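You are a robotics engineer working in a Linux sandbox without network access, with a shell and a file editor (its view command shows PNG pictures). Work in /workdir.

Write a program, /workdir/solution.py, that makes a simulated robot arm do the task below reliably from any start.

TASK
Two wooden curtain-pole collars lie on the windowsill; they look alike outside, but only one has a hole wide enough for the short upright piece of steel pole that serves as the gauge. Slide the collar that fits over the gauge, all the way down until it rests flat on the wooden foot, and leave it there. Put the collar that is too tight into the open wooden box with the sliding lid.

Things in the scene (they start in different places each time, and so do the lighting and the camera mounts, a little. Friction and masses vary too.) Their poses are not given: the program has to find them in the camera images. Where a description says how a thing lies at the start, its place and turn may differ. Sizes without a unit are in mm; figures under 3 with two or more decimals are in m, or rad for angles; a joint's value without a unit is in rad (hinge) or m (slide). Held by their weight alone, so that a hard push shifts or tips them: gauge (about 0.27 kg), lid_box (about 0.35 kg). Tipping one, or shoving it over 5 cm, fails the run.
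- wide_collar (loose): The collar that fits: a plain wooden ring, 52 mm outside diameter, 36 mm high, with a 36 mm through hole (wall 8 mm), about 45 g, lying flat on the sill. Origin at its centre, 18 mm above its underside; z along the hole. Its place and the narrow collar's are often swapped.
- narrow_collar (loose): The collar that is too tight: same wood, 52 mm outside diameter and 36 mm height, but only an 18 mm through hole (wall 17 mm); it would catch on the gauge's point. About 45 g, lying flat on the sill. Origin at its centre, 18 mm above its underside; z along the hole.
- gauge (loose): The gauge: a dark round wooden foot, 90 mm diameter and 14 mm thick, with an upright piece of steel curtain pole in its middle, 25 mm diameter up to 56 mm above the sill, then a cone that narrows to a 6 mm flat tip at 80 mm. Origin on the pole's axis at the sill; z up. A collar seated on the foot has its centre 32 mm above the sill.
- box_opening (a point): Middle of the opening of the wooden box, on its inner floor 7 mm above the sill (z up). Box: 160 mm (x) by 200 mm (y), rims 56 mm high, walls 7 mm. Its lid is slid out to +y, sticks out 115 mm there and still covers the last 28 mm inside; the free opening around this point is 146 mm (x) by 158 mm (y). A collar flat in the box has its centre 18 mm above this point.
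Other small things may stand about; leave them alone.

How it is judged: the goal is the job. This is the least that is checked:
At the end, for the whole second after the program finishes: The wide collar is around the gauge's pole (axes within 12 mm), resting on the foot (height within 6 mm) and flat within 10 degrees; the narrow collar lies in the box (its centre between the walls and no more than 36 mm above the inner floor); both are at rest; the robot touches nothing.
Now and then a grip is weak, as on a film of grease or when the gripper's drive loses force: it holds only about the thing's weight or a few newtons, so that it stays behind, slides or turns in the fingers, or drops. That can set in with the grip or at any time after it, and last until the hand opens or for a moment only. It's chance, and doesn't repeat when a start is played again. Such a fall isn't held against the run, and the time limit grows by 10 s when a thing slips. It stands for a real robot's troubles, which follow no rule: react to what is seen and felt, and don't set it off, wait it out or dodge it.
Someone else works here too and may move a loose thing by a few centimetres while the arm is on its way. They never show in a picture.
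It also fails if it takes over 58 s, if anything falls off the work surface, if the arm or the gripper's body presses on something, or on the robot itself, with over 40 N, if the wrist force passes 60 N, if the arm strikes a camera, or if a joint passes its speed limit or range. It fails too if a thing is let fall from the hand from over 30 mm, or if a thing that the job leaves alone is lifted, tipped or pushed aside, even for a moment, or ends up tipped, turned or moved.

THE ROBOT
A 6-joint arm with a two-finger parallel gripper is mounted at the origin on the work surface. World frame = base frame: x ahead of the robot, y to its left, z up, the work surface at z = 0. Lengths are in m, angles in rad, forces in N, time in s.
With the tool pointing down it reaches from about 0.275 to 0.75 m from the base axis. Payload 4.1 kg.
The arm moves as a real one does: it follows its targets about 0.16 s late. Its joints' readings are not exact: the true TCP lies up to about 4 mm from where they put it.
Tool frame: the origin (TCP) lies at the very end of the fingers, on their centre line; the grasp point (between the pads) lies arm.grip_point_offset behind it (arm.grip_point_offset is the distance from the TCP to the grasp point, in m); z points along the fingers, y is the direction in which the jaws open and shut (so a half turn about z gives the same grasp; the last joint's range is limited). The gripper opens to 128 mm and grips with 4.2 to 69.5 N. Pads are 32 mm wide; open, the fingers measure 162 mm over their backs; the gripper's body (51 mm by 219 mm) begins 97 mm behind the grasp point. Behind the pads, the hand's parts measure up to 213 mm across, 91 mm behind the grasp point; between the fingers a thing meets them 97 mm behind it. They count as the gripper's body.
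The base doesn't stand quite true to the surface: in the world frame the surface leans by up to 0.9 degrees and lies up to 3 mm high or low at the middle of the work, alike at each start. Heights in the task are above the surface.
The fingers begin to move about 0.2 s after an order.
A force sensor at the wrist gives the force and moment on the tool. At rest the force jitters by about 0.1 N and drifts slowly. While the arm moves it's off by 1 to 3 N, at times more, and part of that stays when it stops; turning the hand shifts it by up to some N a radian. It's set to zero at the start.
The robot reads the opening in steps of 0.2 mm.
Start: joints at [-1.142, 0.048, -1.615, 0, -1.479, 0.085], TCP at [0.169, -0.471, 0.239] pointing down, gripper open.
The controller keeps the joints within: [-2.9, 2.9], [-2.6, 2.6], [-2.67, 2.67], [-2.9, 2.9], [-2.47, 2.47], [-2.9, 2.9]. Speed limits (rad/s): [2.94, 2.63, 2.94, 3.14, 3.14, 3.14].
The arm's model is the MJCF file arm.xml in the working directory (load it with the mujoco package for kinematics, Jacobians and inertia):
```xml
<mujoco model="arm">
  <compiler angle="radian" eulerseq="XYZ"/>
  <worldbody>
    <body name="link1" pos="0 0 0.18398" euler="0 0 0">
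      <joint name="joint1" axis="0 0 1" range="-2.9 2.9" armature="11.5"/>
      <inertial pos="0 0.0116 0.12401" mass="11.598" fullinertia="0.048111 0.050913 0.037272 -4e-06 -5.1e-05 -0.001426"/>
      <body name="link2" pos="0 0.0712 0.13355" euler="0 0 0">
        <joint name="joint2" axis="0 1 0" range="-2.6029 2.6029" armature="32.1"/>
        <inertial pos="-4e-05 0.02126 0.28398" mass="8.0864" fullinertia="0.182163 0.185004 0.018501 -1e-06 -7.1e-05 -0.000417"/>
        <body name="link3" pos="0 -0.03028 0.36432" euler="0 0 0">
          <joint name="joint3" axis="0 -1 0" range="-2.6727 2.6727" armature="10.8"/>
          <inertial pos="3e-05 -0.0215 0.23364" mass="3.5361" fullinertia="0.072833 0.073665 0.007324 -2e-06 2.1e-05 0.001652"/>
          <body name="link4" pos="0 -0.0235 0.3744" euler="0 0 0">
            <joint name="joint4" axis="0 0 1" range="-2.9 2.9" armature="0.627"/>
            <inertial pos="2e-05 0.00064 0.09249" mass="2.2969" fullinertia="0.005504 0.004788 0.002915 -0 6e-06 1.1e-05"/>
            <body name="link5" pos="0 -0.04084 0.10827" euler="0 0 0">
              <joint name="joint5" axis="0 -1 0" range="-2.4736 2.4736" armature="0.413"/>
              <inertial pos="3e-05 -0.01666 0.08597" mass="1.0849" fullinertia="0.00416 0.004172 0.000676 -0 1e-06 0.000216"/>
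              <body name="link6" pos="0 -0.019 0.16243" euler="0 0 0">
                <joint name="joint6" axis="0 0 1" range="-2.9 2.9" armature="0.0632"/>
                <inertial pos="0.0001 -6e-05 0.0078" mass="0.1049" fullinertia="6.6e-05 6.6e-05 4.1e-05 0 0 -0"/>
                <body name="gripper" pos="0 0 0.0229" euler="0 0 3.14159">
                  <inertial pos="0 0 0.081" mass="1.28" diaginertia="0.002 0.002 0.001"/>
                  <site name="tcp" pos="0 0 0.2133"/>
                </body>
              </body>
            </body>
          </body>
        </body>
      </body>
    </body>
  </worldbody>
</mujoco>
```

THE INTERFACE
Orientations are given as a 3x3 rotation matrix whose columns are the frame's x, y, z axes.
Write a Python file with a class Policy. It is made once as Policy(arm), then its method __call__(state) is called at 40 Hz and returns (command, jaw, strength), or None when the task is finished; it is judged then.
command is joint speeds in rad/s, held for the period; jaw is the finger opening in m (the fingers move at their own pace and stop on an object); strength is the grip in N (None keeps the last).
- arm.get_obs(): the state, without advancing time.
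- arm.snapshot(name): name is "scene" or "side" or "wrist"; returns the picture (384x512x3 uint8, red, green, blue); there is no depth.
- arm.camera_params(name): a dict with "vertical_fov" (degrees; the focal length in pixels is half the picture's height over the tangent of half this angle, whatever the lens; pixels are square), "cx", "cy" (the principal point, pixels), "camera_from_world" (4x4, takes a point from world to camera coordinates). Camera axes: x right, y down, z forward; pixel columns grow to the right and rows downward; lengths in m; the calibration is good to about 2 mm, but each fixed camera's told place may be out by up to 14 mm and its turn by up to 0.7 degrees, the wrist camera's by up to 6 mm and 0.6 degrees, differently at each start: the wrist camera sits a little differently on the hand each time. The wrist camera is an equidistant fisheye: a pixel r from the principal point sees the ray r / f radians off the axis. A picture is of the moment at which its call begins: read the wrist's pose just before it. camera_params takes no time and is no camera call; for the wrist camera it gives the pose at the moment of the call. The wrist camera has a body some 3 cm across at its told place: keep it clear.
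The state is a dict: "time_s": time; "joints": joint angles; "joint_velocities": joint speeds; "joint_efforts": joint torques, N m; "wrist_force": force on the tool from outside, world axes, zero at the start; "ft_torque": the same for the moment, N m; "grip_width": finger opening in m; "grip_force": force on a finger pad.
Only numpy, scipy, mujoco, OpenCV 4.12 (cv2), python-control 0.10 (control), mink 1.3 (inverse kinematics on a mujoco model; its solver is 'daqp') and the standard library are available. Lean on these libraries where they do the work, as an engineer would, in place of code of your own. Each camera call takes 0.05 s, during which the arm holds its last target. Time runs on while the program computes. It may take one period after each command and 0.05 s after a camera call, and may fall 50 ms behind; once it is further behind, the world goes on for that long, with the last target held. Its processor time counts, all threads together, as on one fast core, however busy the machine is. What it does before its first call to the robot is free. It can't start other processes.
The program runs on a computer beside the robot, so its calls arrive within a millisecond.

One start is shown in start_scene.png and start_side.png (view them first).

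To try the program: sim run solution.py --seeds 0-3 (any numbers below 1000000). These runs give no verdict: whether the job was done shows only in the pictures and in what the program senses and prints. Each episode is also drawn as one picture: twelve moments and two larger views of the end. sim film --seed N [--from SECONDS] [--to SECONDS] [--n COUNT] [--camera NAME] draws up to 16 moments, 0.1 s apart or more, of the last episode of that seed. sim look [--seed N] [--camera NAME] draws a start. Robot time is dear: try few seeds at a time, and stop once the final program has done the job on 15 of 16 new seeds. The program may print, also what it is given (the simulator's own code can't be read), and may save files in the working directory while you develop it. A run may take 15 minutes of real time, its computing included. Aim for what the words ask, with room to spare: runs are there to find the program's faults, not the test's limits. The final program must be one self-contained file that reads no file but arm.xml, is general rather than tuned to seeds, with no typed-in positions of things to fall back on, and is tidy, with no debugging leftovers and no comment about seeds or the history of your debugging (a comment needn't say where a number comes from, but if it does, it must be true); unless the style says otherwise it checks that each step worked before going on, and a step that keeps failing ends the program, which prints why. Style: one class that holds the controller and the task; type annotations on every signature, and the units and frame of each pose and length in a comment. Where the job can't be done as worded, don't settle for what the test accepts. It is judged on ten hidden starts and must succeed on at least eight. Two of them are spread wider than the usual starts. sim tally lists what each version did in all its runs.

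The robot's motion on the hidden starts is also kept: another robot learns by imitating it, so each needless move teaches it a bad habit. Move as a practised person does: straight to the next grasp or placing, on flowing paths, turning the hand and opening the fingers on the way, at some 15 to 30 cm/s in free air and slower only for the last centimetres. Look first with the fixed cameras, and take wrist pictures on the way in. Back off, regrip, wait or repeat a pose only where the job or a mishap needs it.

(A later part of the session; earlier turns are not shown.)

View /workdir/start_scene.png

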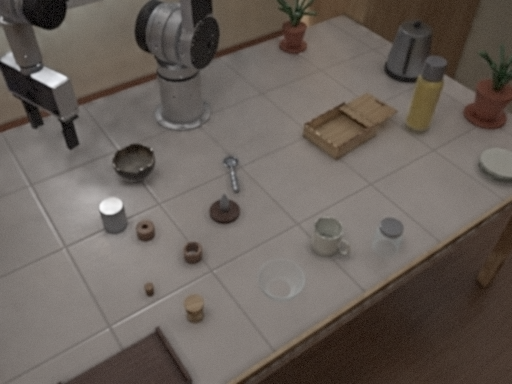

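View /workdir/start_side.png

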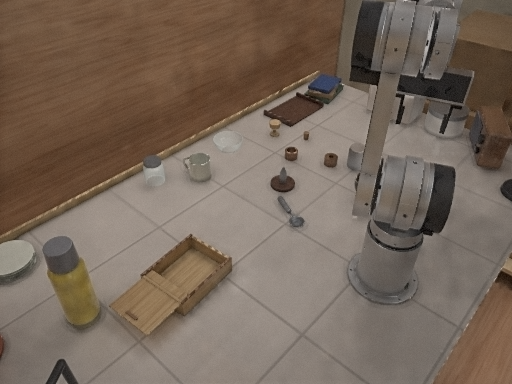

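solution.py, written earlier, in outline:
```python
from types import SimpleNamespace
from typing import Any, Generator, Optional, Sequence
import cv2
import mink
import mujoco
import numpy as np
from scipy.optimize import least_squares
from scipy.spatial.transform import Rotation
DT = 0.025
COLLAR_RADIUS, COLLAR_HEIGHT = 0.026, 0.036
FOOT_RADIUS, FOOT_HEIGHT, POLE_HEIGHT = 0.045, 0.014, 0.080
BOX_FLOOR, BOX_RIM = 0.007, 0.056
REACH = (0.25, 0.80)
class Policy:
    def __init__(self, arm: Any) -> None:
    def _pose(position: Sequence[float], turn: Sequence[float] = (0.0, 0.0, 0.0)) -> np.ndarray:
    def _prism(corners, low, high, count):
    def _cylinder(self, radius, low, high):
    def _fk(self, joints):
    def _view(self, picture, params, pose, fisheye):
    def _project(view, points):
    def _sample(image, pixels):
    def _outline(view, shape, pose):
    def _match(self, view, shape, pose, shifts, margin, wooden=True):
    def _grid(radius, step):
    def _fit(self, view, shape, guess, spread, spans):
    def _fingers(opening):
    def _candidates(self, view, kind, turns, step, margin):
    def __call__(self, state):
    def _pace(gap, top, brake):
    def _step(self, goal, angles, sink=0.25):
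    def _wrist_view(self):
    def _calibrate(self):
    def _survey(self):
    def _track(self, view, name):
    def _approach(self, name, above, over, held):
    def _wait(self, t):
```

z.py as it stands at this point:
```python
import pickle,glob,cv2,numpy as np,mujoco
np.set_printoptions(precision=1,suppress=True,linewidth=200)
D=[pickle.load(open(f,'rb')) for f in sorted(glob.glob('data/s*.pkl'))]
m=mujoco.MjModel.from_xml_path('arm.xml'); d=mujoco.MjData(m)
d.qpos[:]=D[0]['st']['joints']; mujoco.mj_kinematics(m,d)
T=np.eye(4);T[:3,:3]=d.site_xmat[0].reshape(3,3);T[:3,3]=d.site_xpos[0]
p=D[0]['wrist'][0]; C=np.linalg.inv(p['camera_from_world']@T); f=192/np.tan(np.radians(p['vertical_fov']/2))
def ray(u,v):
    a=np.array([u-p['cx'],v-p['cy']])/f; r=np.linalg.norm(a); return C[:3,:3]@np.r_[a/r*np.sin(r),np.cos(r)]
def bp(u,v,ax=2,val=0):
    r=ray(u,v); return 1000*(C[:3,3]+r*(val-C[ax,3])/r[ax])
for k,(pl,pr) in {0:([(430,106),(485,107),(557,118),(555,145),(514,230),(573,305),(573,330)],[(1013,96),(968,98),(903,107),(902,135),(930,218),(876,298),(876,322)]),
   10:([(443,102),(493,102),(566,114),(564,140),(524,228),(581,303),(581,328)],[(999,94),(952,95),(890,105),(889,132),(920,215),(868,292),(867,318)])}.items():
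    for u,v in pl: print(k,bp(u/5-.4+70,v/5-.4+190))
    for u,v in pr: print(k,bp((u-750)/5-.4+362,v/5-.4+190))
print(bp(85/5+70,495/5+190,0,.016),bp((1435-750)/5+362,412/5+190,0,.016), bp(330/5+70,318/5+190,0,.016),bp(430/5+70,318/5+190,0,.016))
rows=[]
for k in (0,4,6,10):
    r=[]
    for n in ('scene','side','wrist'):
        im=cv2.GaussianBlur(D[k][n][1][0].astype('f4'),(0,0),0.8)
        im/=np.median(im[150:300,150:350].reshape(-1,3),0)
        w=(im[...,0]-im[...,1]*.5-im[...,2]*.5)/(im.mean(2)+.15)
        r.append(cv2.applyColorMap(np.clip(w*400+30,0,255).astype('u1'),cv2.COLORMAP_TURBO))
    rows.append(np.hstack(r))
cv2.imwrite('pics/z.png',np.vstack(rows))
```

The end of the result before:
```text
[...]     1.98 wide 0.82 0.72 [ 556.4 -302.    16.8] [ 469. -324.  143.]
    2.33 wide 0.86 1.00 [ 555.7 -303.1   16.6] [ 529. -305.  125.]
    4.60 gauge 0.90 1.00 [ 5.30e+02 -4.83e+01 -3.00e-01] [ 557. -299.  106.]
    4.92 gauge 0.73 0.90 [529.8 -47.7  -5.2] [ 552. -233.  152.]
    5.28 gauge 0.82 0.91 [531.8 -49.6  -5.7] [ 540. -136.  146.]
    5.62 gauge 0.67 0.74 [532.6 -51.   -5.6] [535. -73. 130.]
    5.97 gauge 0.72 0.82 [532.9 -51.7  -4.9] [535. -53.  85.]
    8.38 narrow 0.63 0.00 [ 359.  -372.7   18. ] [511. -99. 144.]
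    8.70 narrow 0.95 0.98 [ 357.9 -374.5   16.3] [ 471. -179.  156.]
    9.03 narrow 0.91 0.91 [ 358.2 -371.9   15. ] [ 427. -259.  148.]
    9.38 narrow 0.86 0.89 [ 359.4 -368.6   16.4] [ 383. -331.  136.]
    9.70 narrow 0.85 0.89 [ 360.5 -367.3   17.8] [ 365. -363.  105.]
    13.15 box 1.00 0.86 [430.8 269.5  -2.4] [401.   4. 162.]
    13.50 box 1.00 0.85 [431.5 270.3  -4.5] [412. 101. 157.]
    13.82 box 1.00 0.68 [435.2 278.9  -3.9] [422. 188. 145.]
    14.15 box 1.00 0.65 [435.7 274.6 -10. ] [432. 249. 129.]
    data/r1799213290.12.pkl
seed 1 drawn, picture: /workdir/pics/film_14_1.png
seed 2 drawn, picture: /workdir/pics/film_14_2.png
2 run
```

```bash
cd /workdir; cat > v.py <<'E'
import pickle,sys,cv2,numpy as np
from solution import Policy
L=pickle.load(open(sys.argv[1],'rb')); t0,t1=(float(sys.argv[2]),float(sys.argv[3])) if len(sys.argv)>2 else (0,99)
ims=[]
for p in L['pics']:
    if p['n']=='wrist' and t0<=p['st']['time_s']<=t1:
        im=p['im'][:,:,::-1].copy(); cv2.putText(im,f"{p['st']['time_s']:.2f}",(5,375),0,.7,(0,255,255),2); ims.append(im[:,:])
while len(ims)%4: ims.append(ims[0]*0)
cv2.imwrite('pics/z.png',np.vstack([np.hstack(ims[i:i+4]) for i in range(0,len(ims),4)]))
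E
python3 v.py data/r1799213284.40.pkl 0.3 20
cat > tr.py <<'E'
import pickle,sys,numpy as np
from solution import Policy
np.set_printoptions(precision=1,suppress=True,linewidth=200)
P=Policy(None);L=pickle.load(open(sys.argv[1],'rb'))
for i,k in enumerate(L['ticks']):
    s=k['st']
    if float(sys.argv[2])<=s['time_s']<=float(sys.argv[3]) and i%int(sys.argv[4])==0:
        print(f"{s['time_s']:.3f}",k['ref']*1e3,P._fk(s['joints'])[:3,3]*1e3,s['wrist_force'],f"{s['grip_width']*1e3:.1f} {s['grip_force']:.1f}",k['r'] and k['r'][1])
E
python3 tr.py data/r1799213284.40.pkl 0 9 2
```

View /workdir/pics/z.png

View /workdir/pics/film_14_2.png

```text
0.000 [ 169.8 -470.1  236.8] [ 168.3 -470.3  238. ] [0. 0. 0.] 128.4 0.0 0.072
0.467 [ 175.8 -469.5  232.3] [ 168.5 -470.3  237.9] [-0.1  0.2  0.2] 128.4 0.0 0.072
0.517 [ 182.2 -468.8  227.5] [ 169.2 -470.6  237.8] [-1.2  0.4  0.6] 128.4 0.0 0.072
0.567 [ 190.8 -467.9  221.3] [ 171.3 -471.   237. ] [-0.5  0.5  1.4] 128.4 0.0 0.072
0.617 [ 201.6 -466.6  213.9] [ 175.2 -471.1  234.9] [-1.5  0.4  0.7] 123.9 0.0 0.072
0.667 [ 213.4 -465.3  206.5] [ 181.  -470.8  231.2] [-1.5  0.1  0.1] 115.4 0.0 0.072
0.717 [ 231.4 -463.2  196. ] [ 188.7 -470.   226. ] [-0.6 -0.  -0.4] 105.5 0.0 0.072
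0.817 [ 249.9 -461.1  186.3] [ 209.3 -467.3  212. ] [ 0.4  0.5 -0.6] 84.7 0.0 0.072
0.867 [ 262.5 -459.7  180.3] [ 220.3 -465.3  204.5] [-0.4  0.6 -0.9] 76.5 0.0 0.072
0.917 [ 275.2 -458.2  174.6] [ 231.6 -463.6  197.3] [-1.   0.4 -0.5] 73.6 0.0 0.072
0.967 [ 288.1 -456.8  169.4] [ 243.7 -461.8  190.4] [ 0.6  0.5 -0.3] 72.5 0.0 0.072
1.017 [ 301.2 -455.3  164.5] [ 256.1 -460.1  183.9] [ 0.1 -0.3  0.3] 72.2 0.0 0.072
1.067 [ 327.6 -452.5  155.8] [ 268.7 -458.5  177.9] [-0.9  0.1 -0.1] 72.0 0.0 0.072
1.167 [ 340.1 -451.2  151.8] [ 295.3 -455.6  167.3] [-0.3 -0.1 -1.4] 72.0 0.0 0.072
1.217 [ 351.6 -450.1  148.2] [ 307.8 -454.1  162.6] [-0.1  0.5 -0.3] 72.0 0.0 0.072
1.267 [ 362. -449.  145.] [ 320.5 -452.8  158.4] [0.4 0.8 0.2] 72.0 0.0 0.072
1.317 [ 371.4 -448.1  141.4] [ 333.1 -451.6  154.3] [0.5 0.2 0.9] 72.0 0.0 0.072
1.367 [ 383.7 -446.9  135.2] [ 345.2 -450.5  150.5] [1.3 0.8 0.9] 72.0 0.0 0.072
1.467 [ 393.4 -446.1  127.8] [ 367.  -448.6  142.9] [ 1.7  1.  -0.6] 72.0 0.0 0.072
1.517 [ 398.8 -445.6  122.8] [ 375.9 -447.8  138.9] [ 0.9 -0.1  0.5] 72.0 0.0 0.072
1.567 [ 403.3 -445.3  117.8] [ 383.5 -447.1  134.7] [ 0.5  0.8 -0.1] 72.0 0.0 0.072
1.617 [ 407. -445.  113.] [ 390.3 -446.6  130.1] [ 0.1  1.4 -0.4] 72.0 0.0 0.072
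1.667 [ 410.1 -444.7  106.2] [ 395.9 -446.1  125.2] [-0.1  1.  -0. ] 72.0 0.0 0.072
1.717 [ 413.8 -444.6   87.3] [ 400.7 -445.8  120.2] [0.1 0.2 0.1] 72.0 0.0 0.072
1.817 [ 414.7 -444.8   76.8] [ 408.7 -445.8  108.4] [0.6 1.1 0.7] 72.0 0.0 0.072
1.867 [ 415.3 -444.8   67.1] [ 411.5 -446.   101.4] [0.3 0.7 2.5] 72.0 0.0 0.072
1.917 [ 415.7 -444.9   58.2] [ 413.8 -446.5   93. ] [0.8 0.2 1.4] 72.0 0.0 0.072
1.967 [ 415.9 -444.9   50.2] [ 415.  -446.5   83.4] [0.6 1.2 0.8] 72.0 0.0 0.072
2.017 [ 416.  -444.9   43. ] [ 415.3 -446.1   73.3] [ 0.2  0.3 -0.4] 72.0 0.0 0.072
2.067 [ 416.1 -445.    36.6] [ 415.2 -445.6   63.4] [ 0.1  0.5 -0.5] 72.0 0.0 0.072
2.117 [ 416.1 -445.    30.9] [ 415.  -445.1   54.4] [-0.1  0.6 -0.8] 72.0 0.0 0.072
2.167 [ 416.1 -445.    26. ] [ 414.9 -444.9   46.4] [ 0.6  0.9 -1.1] 72.0 0.0 0.072
2.217 [ 416.2 -445.    21.9] [ 415.  -444.9   39.5] [ 0.8  0.4 -1. ] 72.0 0.0 0.072
2.267 [ 416.2 -445.    18.4] [ 415.4 -445.    33.8] [ 0.7  0.3 -0. ] 72.0 0.0 0.072
2.317 [ 416.2 -445.    15.5] [ 415.8 -445.3   28.9] [ 0.7  0.5 -0.1] 72.0 0.0 0.072
2.367 [ 416.2 -445.    13.3] [ 416.2 -445.5   24.8] [ 0.6  0.5 -0.1] 72.0 0.0 0.072
2.417 [ 416.2 -445.    11.6] [ 416.5 -445.6   21.3] [ 0.3 -0.   0.2] 72.0 0.0 0.072
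2.467 [ 416.2 -445.    10.3] [ 416.7 -445.7   18.3] [ 0.2 -0.  -0.3] 72.0 0.0 0.072
2.517 [ 416.2 -445.     9.4] [ 416.7 -445.7   15.8] [0.1 0.4 0.3] 72.0 0.0 0.072
2.567 [ 416.2 -445.     8.8] [ 416.8 -445.6   13.9] [ 0.3  0.5 -0.5] 72.0 0.0 0.072
2.617 [ 416.2 -445.     8.8] [ 416.8 -445.6   12.3] [0.5 0.5 0.2] 72.0 0.0 0.03
2.667 [ 416.2 -445.     8.8] [ 416.8 -445.6   11.2] [0.2 0.3 0.1] 72.0 0.0 0.03
2.717 [ 416.2 -445.     8.8] [ 416.8 -445.6   10.5] [ 0.2  0.3 -0.1] 72.0 0.0 0.03
2.767 [ 416.2 -445.     8.8] [ 416.9 -445.6   10.2] [ 0.1  0.4 -0.1] 72.0 0.0 0.03
2.817 [ 416.2 -445.     8.8] [ 416.9 -445.7   10. ] [0.  0.4 0.1] 70.6 0.0 0.03
2.867 [ 416.2 -445.     8.8] [ 417.  -445.7   10. ] [0.1 0.6 0.1] 63.5 0.0 0.03
2.917 [ 416.2 -445.     8.8] [ 417.1 -445.8   10. ] [0.1 0.5 0.1] 54.0 0.0 0.03
2.967 [ 416.2 -445.     8.8] [ 417.1 -445.8   10. ] [-0.   0.6  0.6] 51.9 20.0 0.03
3.017 [ 416.2 -445.     8.8] [ 417.1 -445.8   10. ] [0.3 0.7 1.9] 51.9 20.0 0.03
3.067 [ 416.2 -445.     8.8] [ 417.1 -445.8   10. ] [0.2 0.8 4. ] 51.9 20.0 0.03
3.117 [ 416.2 -445.     8.8] [ 417.1 -445.8   10. ] [0.3 1.  5.6] 51.9 20.0 0.03
3.167 [ 416.2 -445.     8.8] [ 417.1 -445.8   10. ] [0.2 1.  6.6] 51.9 20.0 0.03
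3.267 [ 416.2 -445.    10.7] [ 417.1 -445.8   10. ] [0.3 1.1 6.7] 51.9 20.0 0.03
3.317 [ 416.2 -445.    15.1] [ 417.1 -445.8   10. ] [0.2 1.2 6.7] 51.9 20.0 0.03
3.367 [ 416.2 -445.    21.9] [ 417.  -445.7   10. ] [ 0.9 -0.4  2. ] 51.9 20.0 0.03
3.417 [ 416.2 -445.    31.3] [ 416.2 -445.    10.6] [ 1.   0.3 -0.8] 51.9 20.0 0.03
3.467 [ 416.2 -445.    43.2] [ 414.9 -443.8   12.7] [ 0.2  0.5 -1.9] 51.9 20.0 0.03
3.517 [ 416.2 -445.    55.7] [ 414.  -443.    17.5] [-1.1  0.6 -2.4] 51.9 20.0 0.03
3.567 [ 416.2 -445.    68.2] [ 413.8 -442.8   25.6] [-0.8  0.4 -3.3] 51.9 20.0 0.03
3.617 [ 416.2 -445.    80.7] [ 414.3 -443.2   36.4] [ 0.4  0.1 -2.7] 51.9 20.0 0.03
3.667 [ 416.3 -444.    93.2] [ 415.2 -444.    49. ] [-0.3  0.5 -1.8] 51.9 20.0 0.03
3.717 [ 416.7 -440.6  105.5] [ 416.  -444.8   62.5] [ 0.4  0.2 -0.8] 51.9 20.0 0.03
3.767 [ 417.3 -434.9  116.8] [ 416.8 -445.3   76. ] [ 0.5  0.3 -0.8] 51.9 20.0 0.03
3.817 [ 418.2 -427.1  126.8] [ 417.4 -444.7   89.1] [ 0.9 -0.5 -0.6] 51.9 20.0 0.03
3.867 [ 419.3 -417.3  135.3] [ 418.1 -442.6  101.4] [-0.3 -0.8 -1. ] 51.9 20.0 0.03
3.917 [ 420.6 -405.7  142.1] [ 418.9 -438.4  112.8] [-1.  -0.6 -1.3] 51.9 20.0 0.03
3.967 [ 422.1 -392.8  147. ] [ 419.9 -431.9  123.1] [-0.5 -0.6 -1.9] 51.9 20.0 0.03
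4.017 [ 423.6 -379.4  150.7] [ 421.3 -423.5  132.3] [-0.2 -0.5 -0.4] 51.9 20.0 0.03
4.067 [ 425.1 -365.8  153.6] [ 422.7 -413.   140. ] [0.5 0.4 0.6] 51.9 20.0 0.03
4.117 [ 426.7 -352.   155.8] [ 424.2 -400.9  146.2] [ 0.9 -0.7  0.9] 51.9 20.0 0.03
4.167 [ 428.3 -338.2  157.3] [ 425.5 -387.7  150.9] [0.1 0.2 0.1] 51.9 20.0 0.03
4.217 [ 429.8 -324.3  158.4] [ 426.8 -374.   154.5] [ 0.5 -0.3  0. ] 51.9 20.0 0.03
4.267 [ 431.4 -310.4  159. ] [ 428.1 -360.   157.1] [ 1.3  0.1 -0. ] 51.9 20.0 0.03
4.317 [ 433.  -296.5  159.4] [ 429.5 -346.   159.1] [ 1.1  0.  -0.6] 51.9 20.0 0.03
4.367 [ 434.5 -282.6  159.7] [ 431.  -332.   160.4] [1.3 0.  1.8] 51.9 20.0 0.03
4.417 [ 436.1 -268.7  159.8] [ 432.3 -317.9  161.3] [0.7 0.  0.1] 51.9 20.0 0.03
4.467 [ 437.7 -254.8  159.9] [ 433.6 -303.8  161.8] [ 0.3  0.9 -0.7] 51.9 20.0 0.03
4.517 [ 439.3 -240.9  159.9] [ 435.1 -289.8  162.1] [1.1 1.1 0.2] 51.9 20.0 0.03
4.567 [ 440.8 -227.   160. ] [ 436.7 -275.8  162.2] [ 1.2  0.5 -0.1] 51.9 20.0 0.03
4.617 [ 442.4 -213.1  160. ] [ 438.2 -261.8  162.3] [ 0.8  0.8 -0.2] 51.9 20.0 0.03
4.667 [ 444.  -199.1  160. ] [ 439.7 -247.9  162.3] [ 1.1 -0.  -1.2] 51.9 20.0 0.03
4.717 [ 446.3 -171.3  159.2] [ 441.3 -234.   162.3] [ 0.8  0.  -0.3] 51.9 20.0 0.03
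4.817 [ 447.1 -157.3  158. ] [ 444.6 -205.5  162.3] [ 0.2  1.3 -0.8] 51.9 20.0 0.03
4.867 [ 447.9 -143.4  156.6] [ 446.  -192.2  162.2] [ 0.5  0.9 -0.2] 51.9 20.0 0.03
4.917 [ 448.6 -129.5  155.2] [ 447.4 -178.6  161.8] [ 0.   0.8 -0.6] 51.9 20.0 0.03
4.967 [ 449.4 -115.6  153.6] [ 448.5 -164.7  160.9] [ 0.1 -0.5  0.1] 51.9 20.0 0.03
5.017 [ 450.2 -101.8  151.9] [ 449.3 -150.6  159.7] [0.1 0.  0.6] 51.9 20.0 0.03
5.067 [451.8 -74.  148.7] [ 449.9 -136.5  158.3] [-0.3  0.5 -0.3] 51.9 20.0 0.03
5.167 [452.7 -60.1 146.9] [ 451.3 -107.9  155.1] [ 0.1  1.  -0.3] 51.9 20.0 0.03
5.217 [453.5 -46.4 145. ] [451.9 -94.6 153.5] [ 0.1  1.2 -0.8] 51.9 20.0 0.03
5.267 [454.3 -33.5 143.2] [452.8 -81.1 152. ] [ 0.6  0.7 -1.4] 51.9 20.0 0.03
5.317 [455.1 -21.7 141.4] [453.8 -67.2 150.3] [-0.4  0.6  0. ] 51.9 20.0 0.03
5.367 [455.8 -10.9 139.7] [454.7 -53.5 148.5] [ 0.   0.8 -0.6] 51.9 20.0 0.03
5.417 [457.1   7.4 135.7] [455.5 -40.3 146.6] [ 0.2  0.9 -1.7] 51.9 20.0 0.03
5.517 [457.8  14.9 132.5] [457.  -16.2 143.3] [0.2 1.9 0.2] 51.9 20.0 0.03
5.567 [458.4  21.5 129.2] [457.8  -6.3 141.7] [1.7 1.7 0.3] 51.9 20.0 0.03
5.617 [458.9  27.1 125.9] [458.8   2.7 139.7] [ 0.   1.8 -0.3] 51.9 20.0 0.03
5.667 [459.4  31.9 122.7] [459.7  10.8 137.1] [ 0.6  0.9 -0.4] 51.9 20.0 0.03
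5.717 [459.9  37.5 118.3] [460.3  18.  134.1] [-0.2  1.4 -1.1] 51.9 20.0 0.03
5.817 [460.3  42.  110.6] [461.   29.5 126.9] [ 0.2  1.7 -1. ] 51.9 20.0 0.03
5.867 [460.5  44.3 102.4] [461.   33.6 123. ] [ 0.2  1.2 -0.3] 51.9 20.0 0.03
5.917 [460.6  45.7  91.9] [461.5  37.1 118.9] [-0.5  1.4 -0.2] 51.9 20.0 0.03
5.967 [460.7  46.3  81.1] [462.5  40.2 113.6] [-0.6  0.9  0.2] 51.9 20.0 0.03
6.017 [460.7  46.6  71.2] [463.4  42.7 106.6] [0.5 1.8 0.5] 51.9 20.0 0.03
6.067 [460.8  46.9  58. ] [463.7  44.4  97.7] [1.1 0.6 1.3] 51.9 20.0 0.03
6.167 [460.8  47.1  46.7] [462.6  46.   77. ] [ 1.3  0.9 -0.9] 51.9 20.0 0.03
6.217 [460.8  47.1  40.8] [461.  46.  67.] [-0.2  1.6 -0.1] 51.9 20.0 0.03
6.267 [460.8  47.1  36.1] [460.2  46.   58.1] [-0.   0.9 -0.5] 51.9 20.0 0.03
6.317 [460.8  47.1  32.2] [460.   46.   50.3] [-0.1  1.  -1.5] 51.9 20.0 0.03
6.367 [460.8  47.1  29.1] [459.8  46.1  43.7] [-0.1  0.9 -1.8] 51.9 20.0 0.03
6.417 [460.8  47.1  26.5] [459.9  46.1  38.3] [ 0.3  1.2 -0.8] 51.9 20.0 0.03
6.467 [460.8  47.1  24.5] [460.2  46.3  34.1] [ 0.3  0.7 -1.4] 51.9 20.0 0.03
6.517 [460.8  47.1  22.8] [460.7  46.5  31. ] [ 0.2  0.6 -0.8] 51.9 20.0 0.03
6.567 [460.8  47.1  21.4] [461.3  46.7  28.6] [ 0.2  1.3 -0.7] 51.9 20.0 0.03
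6.617 [460.8  47.1  20.2] [461.8  46.9  26.7] [ 0.3  1.  -0.8] 51.9 20.0 0.03
6.667 [460.8  47.1  18.9] [462.1  47.1  25.1] [ 0.1  0.7 -0.1] 51.9 20.0 0.03
6.717 [460.8  47.1  17.7] [462.3  47.2  23.8] [-0.1  0.4 -0.4] 51.9 20.0 0.03
6.767 [460.8  47.1  16.4] [462.4  47.2  22.4] [ 0.2  0.6 -0.2] 51.9 20.0 0.03
6.817 [460.8  47.1  15.2] [462.4  47.3  21.1] [ 0.4  1.1 -1. ] 51.9 20.0 0.03
6.867 [460.8  47.1  13.9] [462.3  47.3  19.7] [ 0.6  1.2 -0.5] 51.9 20.0 0.03
6.917 [460.8  47.1  12.7] [462.2  47.3  18.3] [-0.1  1.1 -0.6] 51.9 20.0 0.03
6.967 [460.8  47.1  16.9] [462.1  47.3  16.9] [ 0.6  2.3 12.9] 51.9 20.0 0.072
7.017 [460.8  47.1  16.9] [462.2  47.3  16.5] [-9.7  4.7 64.5] 51.9 36.3 0.072
7.067 [460.8  47.1  16.9] [462.2  47.3  16.6] [-5.8 -0.6 18.5] 51.9 22.4 0.072
7.117 [460.8  47.1  16.9] [462.4  47.3  16.8] [-0.4  0.4  3.6] 51.9 20.0 0.072
7.167 [460.8  47.1  16.9] [462.3  47.3  16.8] [0.7 1.  1.4] 51.9 20.0 0.072
7.217 [460.8  47.1  16.9] [462.1  47.3  16.9] [0.4 1.  0.2] 56.6 0.0 0.072
7.267 [460.8  47.1  16.9] [462.   47.3  16.9] [0.4 0.6 0.1] 64.9 0.0 0.072
7.317 [460.8  47.1  16.9] [461.8  47.2  17. ] [0.1 0.6 0.3] 69.6 0.0 0.072
7.367 [460.8  47.1  16.9] [461.7  47.3  17. ] [0.1 0.7 0.4] 71.0 0.0 0.072
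7.417 [460.8  47.1  16.9] [461.6  47.3  17.1] [0.1 0.7 0.1] 71.7 0.0 0.072
7.467 [460.8  47.1  17.5] [461.5  47.3  17.1] [0.2 0.7 0.3] 72.0 0.0 0.072
7.567 [460.8  47.1  20.6] [461.5  47.3  17.1] [0.  0.8 0.1] 72.0 0.0 0.072
7.617 [460.8  47.1  26.3] [461.2  47.3  17.2] [ 0.2  0.9 -0.3] 72.0 0.0 0.072
7.667 [460.8  47.1  34.4] [460.4  47.1  17.8] [ 0.4  0.3 -0.6] 72.0 0.0 0.072
7.717 [460.8  47.1  45. ] [459.2  46.9  19.8] [ 0.3  0.8 -0.8] 72.0 0.0 0.072
7.767 [460.8  47.1  57.3] [458.2  46.7  23.8] [ 0.1  0.3 -0.9] 72.0 0.0 0.072
7.817 [460.8  47.1  68.3] [457.8  46.7  30.6] [-0.8  1.  -0.3] 72.0 0.0 0.072
7.867 [460.8  47.1  78. ] [458.1  46.7  40. ] [-0.5  1.  -1.4] 72.0 0.0 0.072
7.917 [460.8  47.1  86.3] [459.2  46.9  51.2] [-0.7  0.3  0.3] 72.0 0.0 0.072
7.967 [460.8  47.1  93.5] [460.7  47.2  62.9] [0.9 1.3 0.5] 72.0 0.0 0.072
8.017 [460.8  47.1  99.4] [462.2  47.5  74.2] [-0.   1.7  1.5] 72.0 0.0 0.072
8.117 [461.7  41.5 113. ] [464.   47.9  92.5] [0.3 1.2 1.5] 72.0 0.0 0.072
8.217 [462.9  35.  120.3] [463.8  47.5 102.6] [ 0.7  2.  -0.3] 72.0 0.0 0.072
8.267 [464.6  26.2 127.4] [462.3  45.9 105.9] [-0.2  1.9 -0.5] 72.0 0.0 0.072
8.317 [466.8  15.  133.7] [460.9  42.3 110. ] [-0.9  2.  -0.9] 72.0 0.0 0.072
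8.367 [469.3   2.1 138.4] [461.   36.7 115.4] [-0.9  2.3 -0. ] 72.0 0.0 0.072
8.417 [473.2 -18.  143. ] [462.8  29.  122. ] [0.1 2.  0.9] 72.0 0.0 0.072
8.517 [477.1 -38.5 144.8] [469.    7.1 135.2] [-0.4  0.8  0.6] 72.0 0.0 0.072
8.567 [479.6 -52.3 144.5] [472.5  -5.1 140.3] [0.5 1.4 0.3] 72.0 0.0 0.072
8.617 [482.2 -66.  143.7] [475.4 -17.9 143.7] [ 0.7  2.1 -0.1] 72.0 0.0 0.072
8.667 [484.7 -79.4 142.5] [478.  -31.5 145.5] [-0.4  1.3  0.3] 72.0 0.0 0.072
8.717 [487.  -91.7 141.2] [480.4 -45.4 145.8] [ 0.1  0.6 -0. ] 72.0 0.0 0.072
8.767 [ 490.  -108.3  139.2] [482.5 -59.3 145.2] [1.1 0.5 0.3] 72.0 0.0 0.072
8.867 [ 492.4 -122.2  136.2] [486.  -85.9 142.3] [-0.2 -1.2 -0.1] 72.0 0.0 0.072
8.917 [ 493.7 -130.2  132.4] [487.9 -97.5 140.6] [-0.8  0.5 -0.4] 72.0 0.0 0.072
8.967 [ 494.9 -137.3  128.1] [ 489.7 -107.8  138.7] [ 0.1 -0.3  0.1] 72.0 0.0 0.072
```

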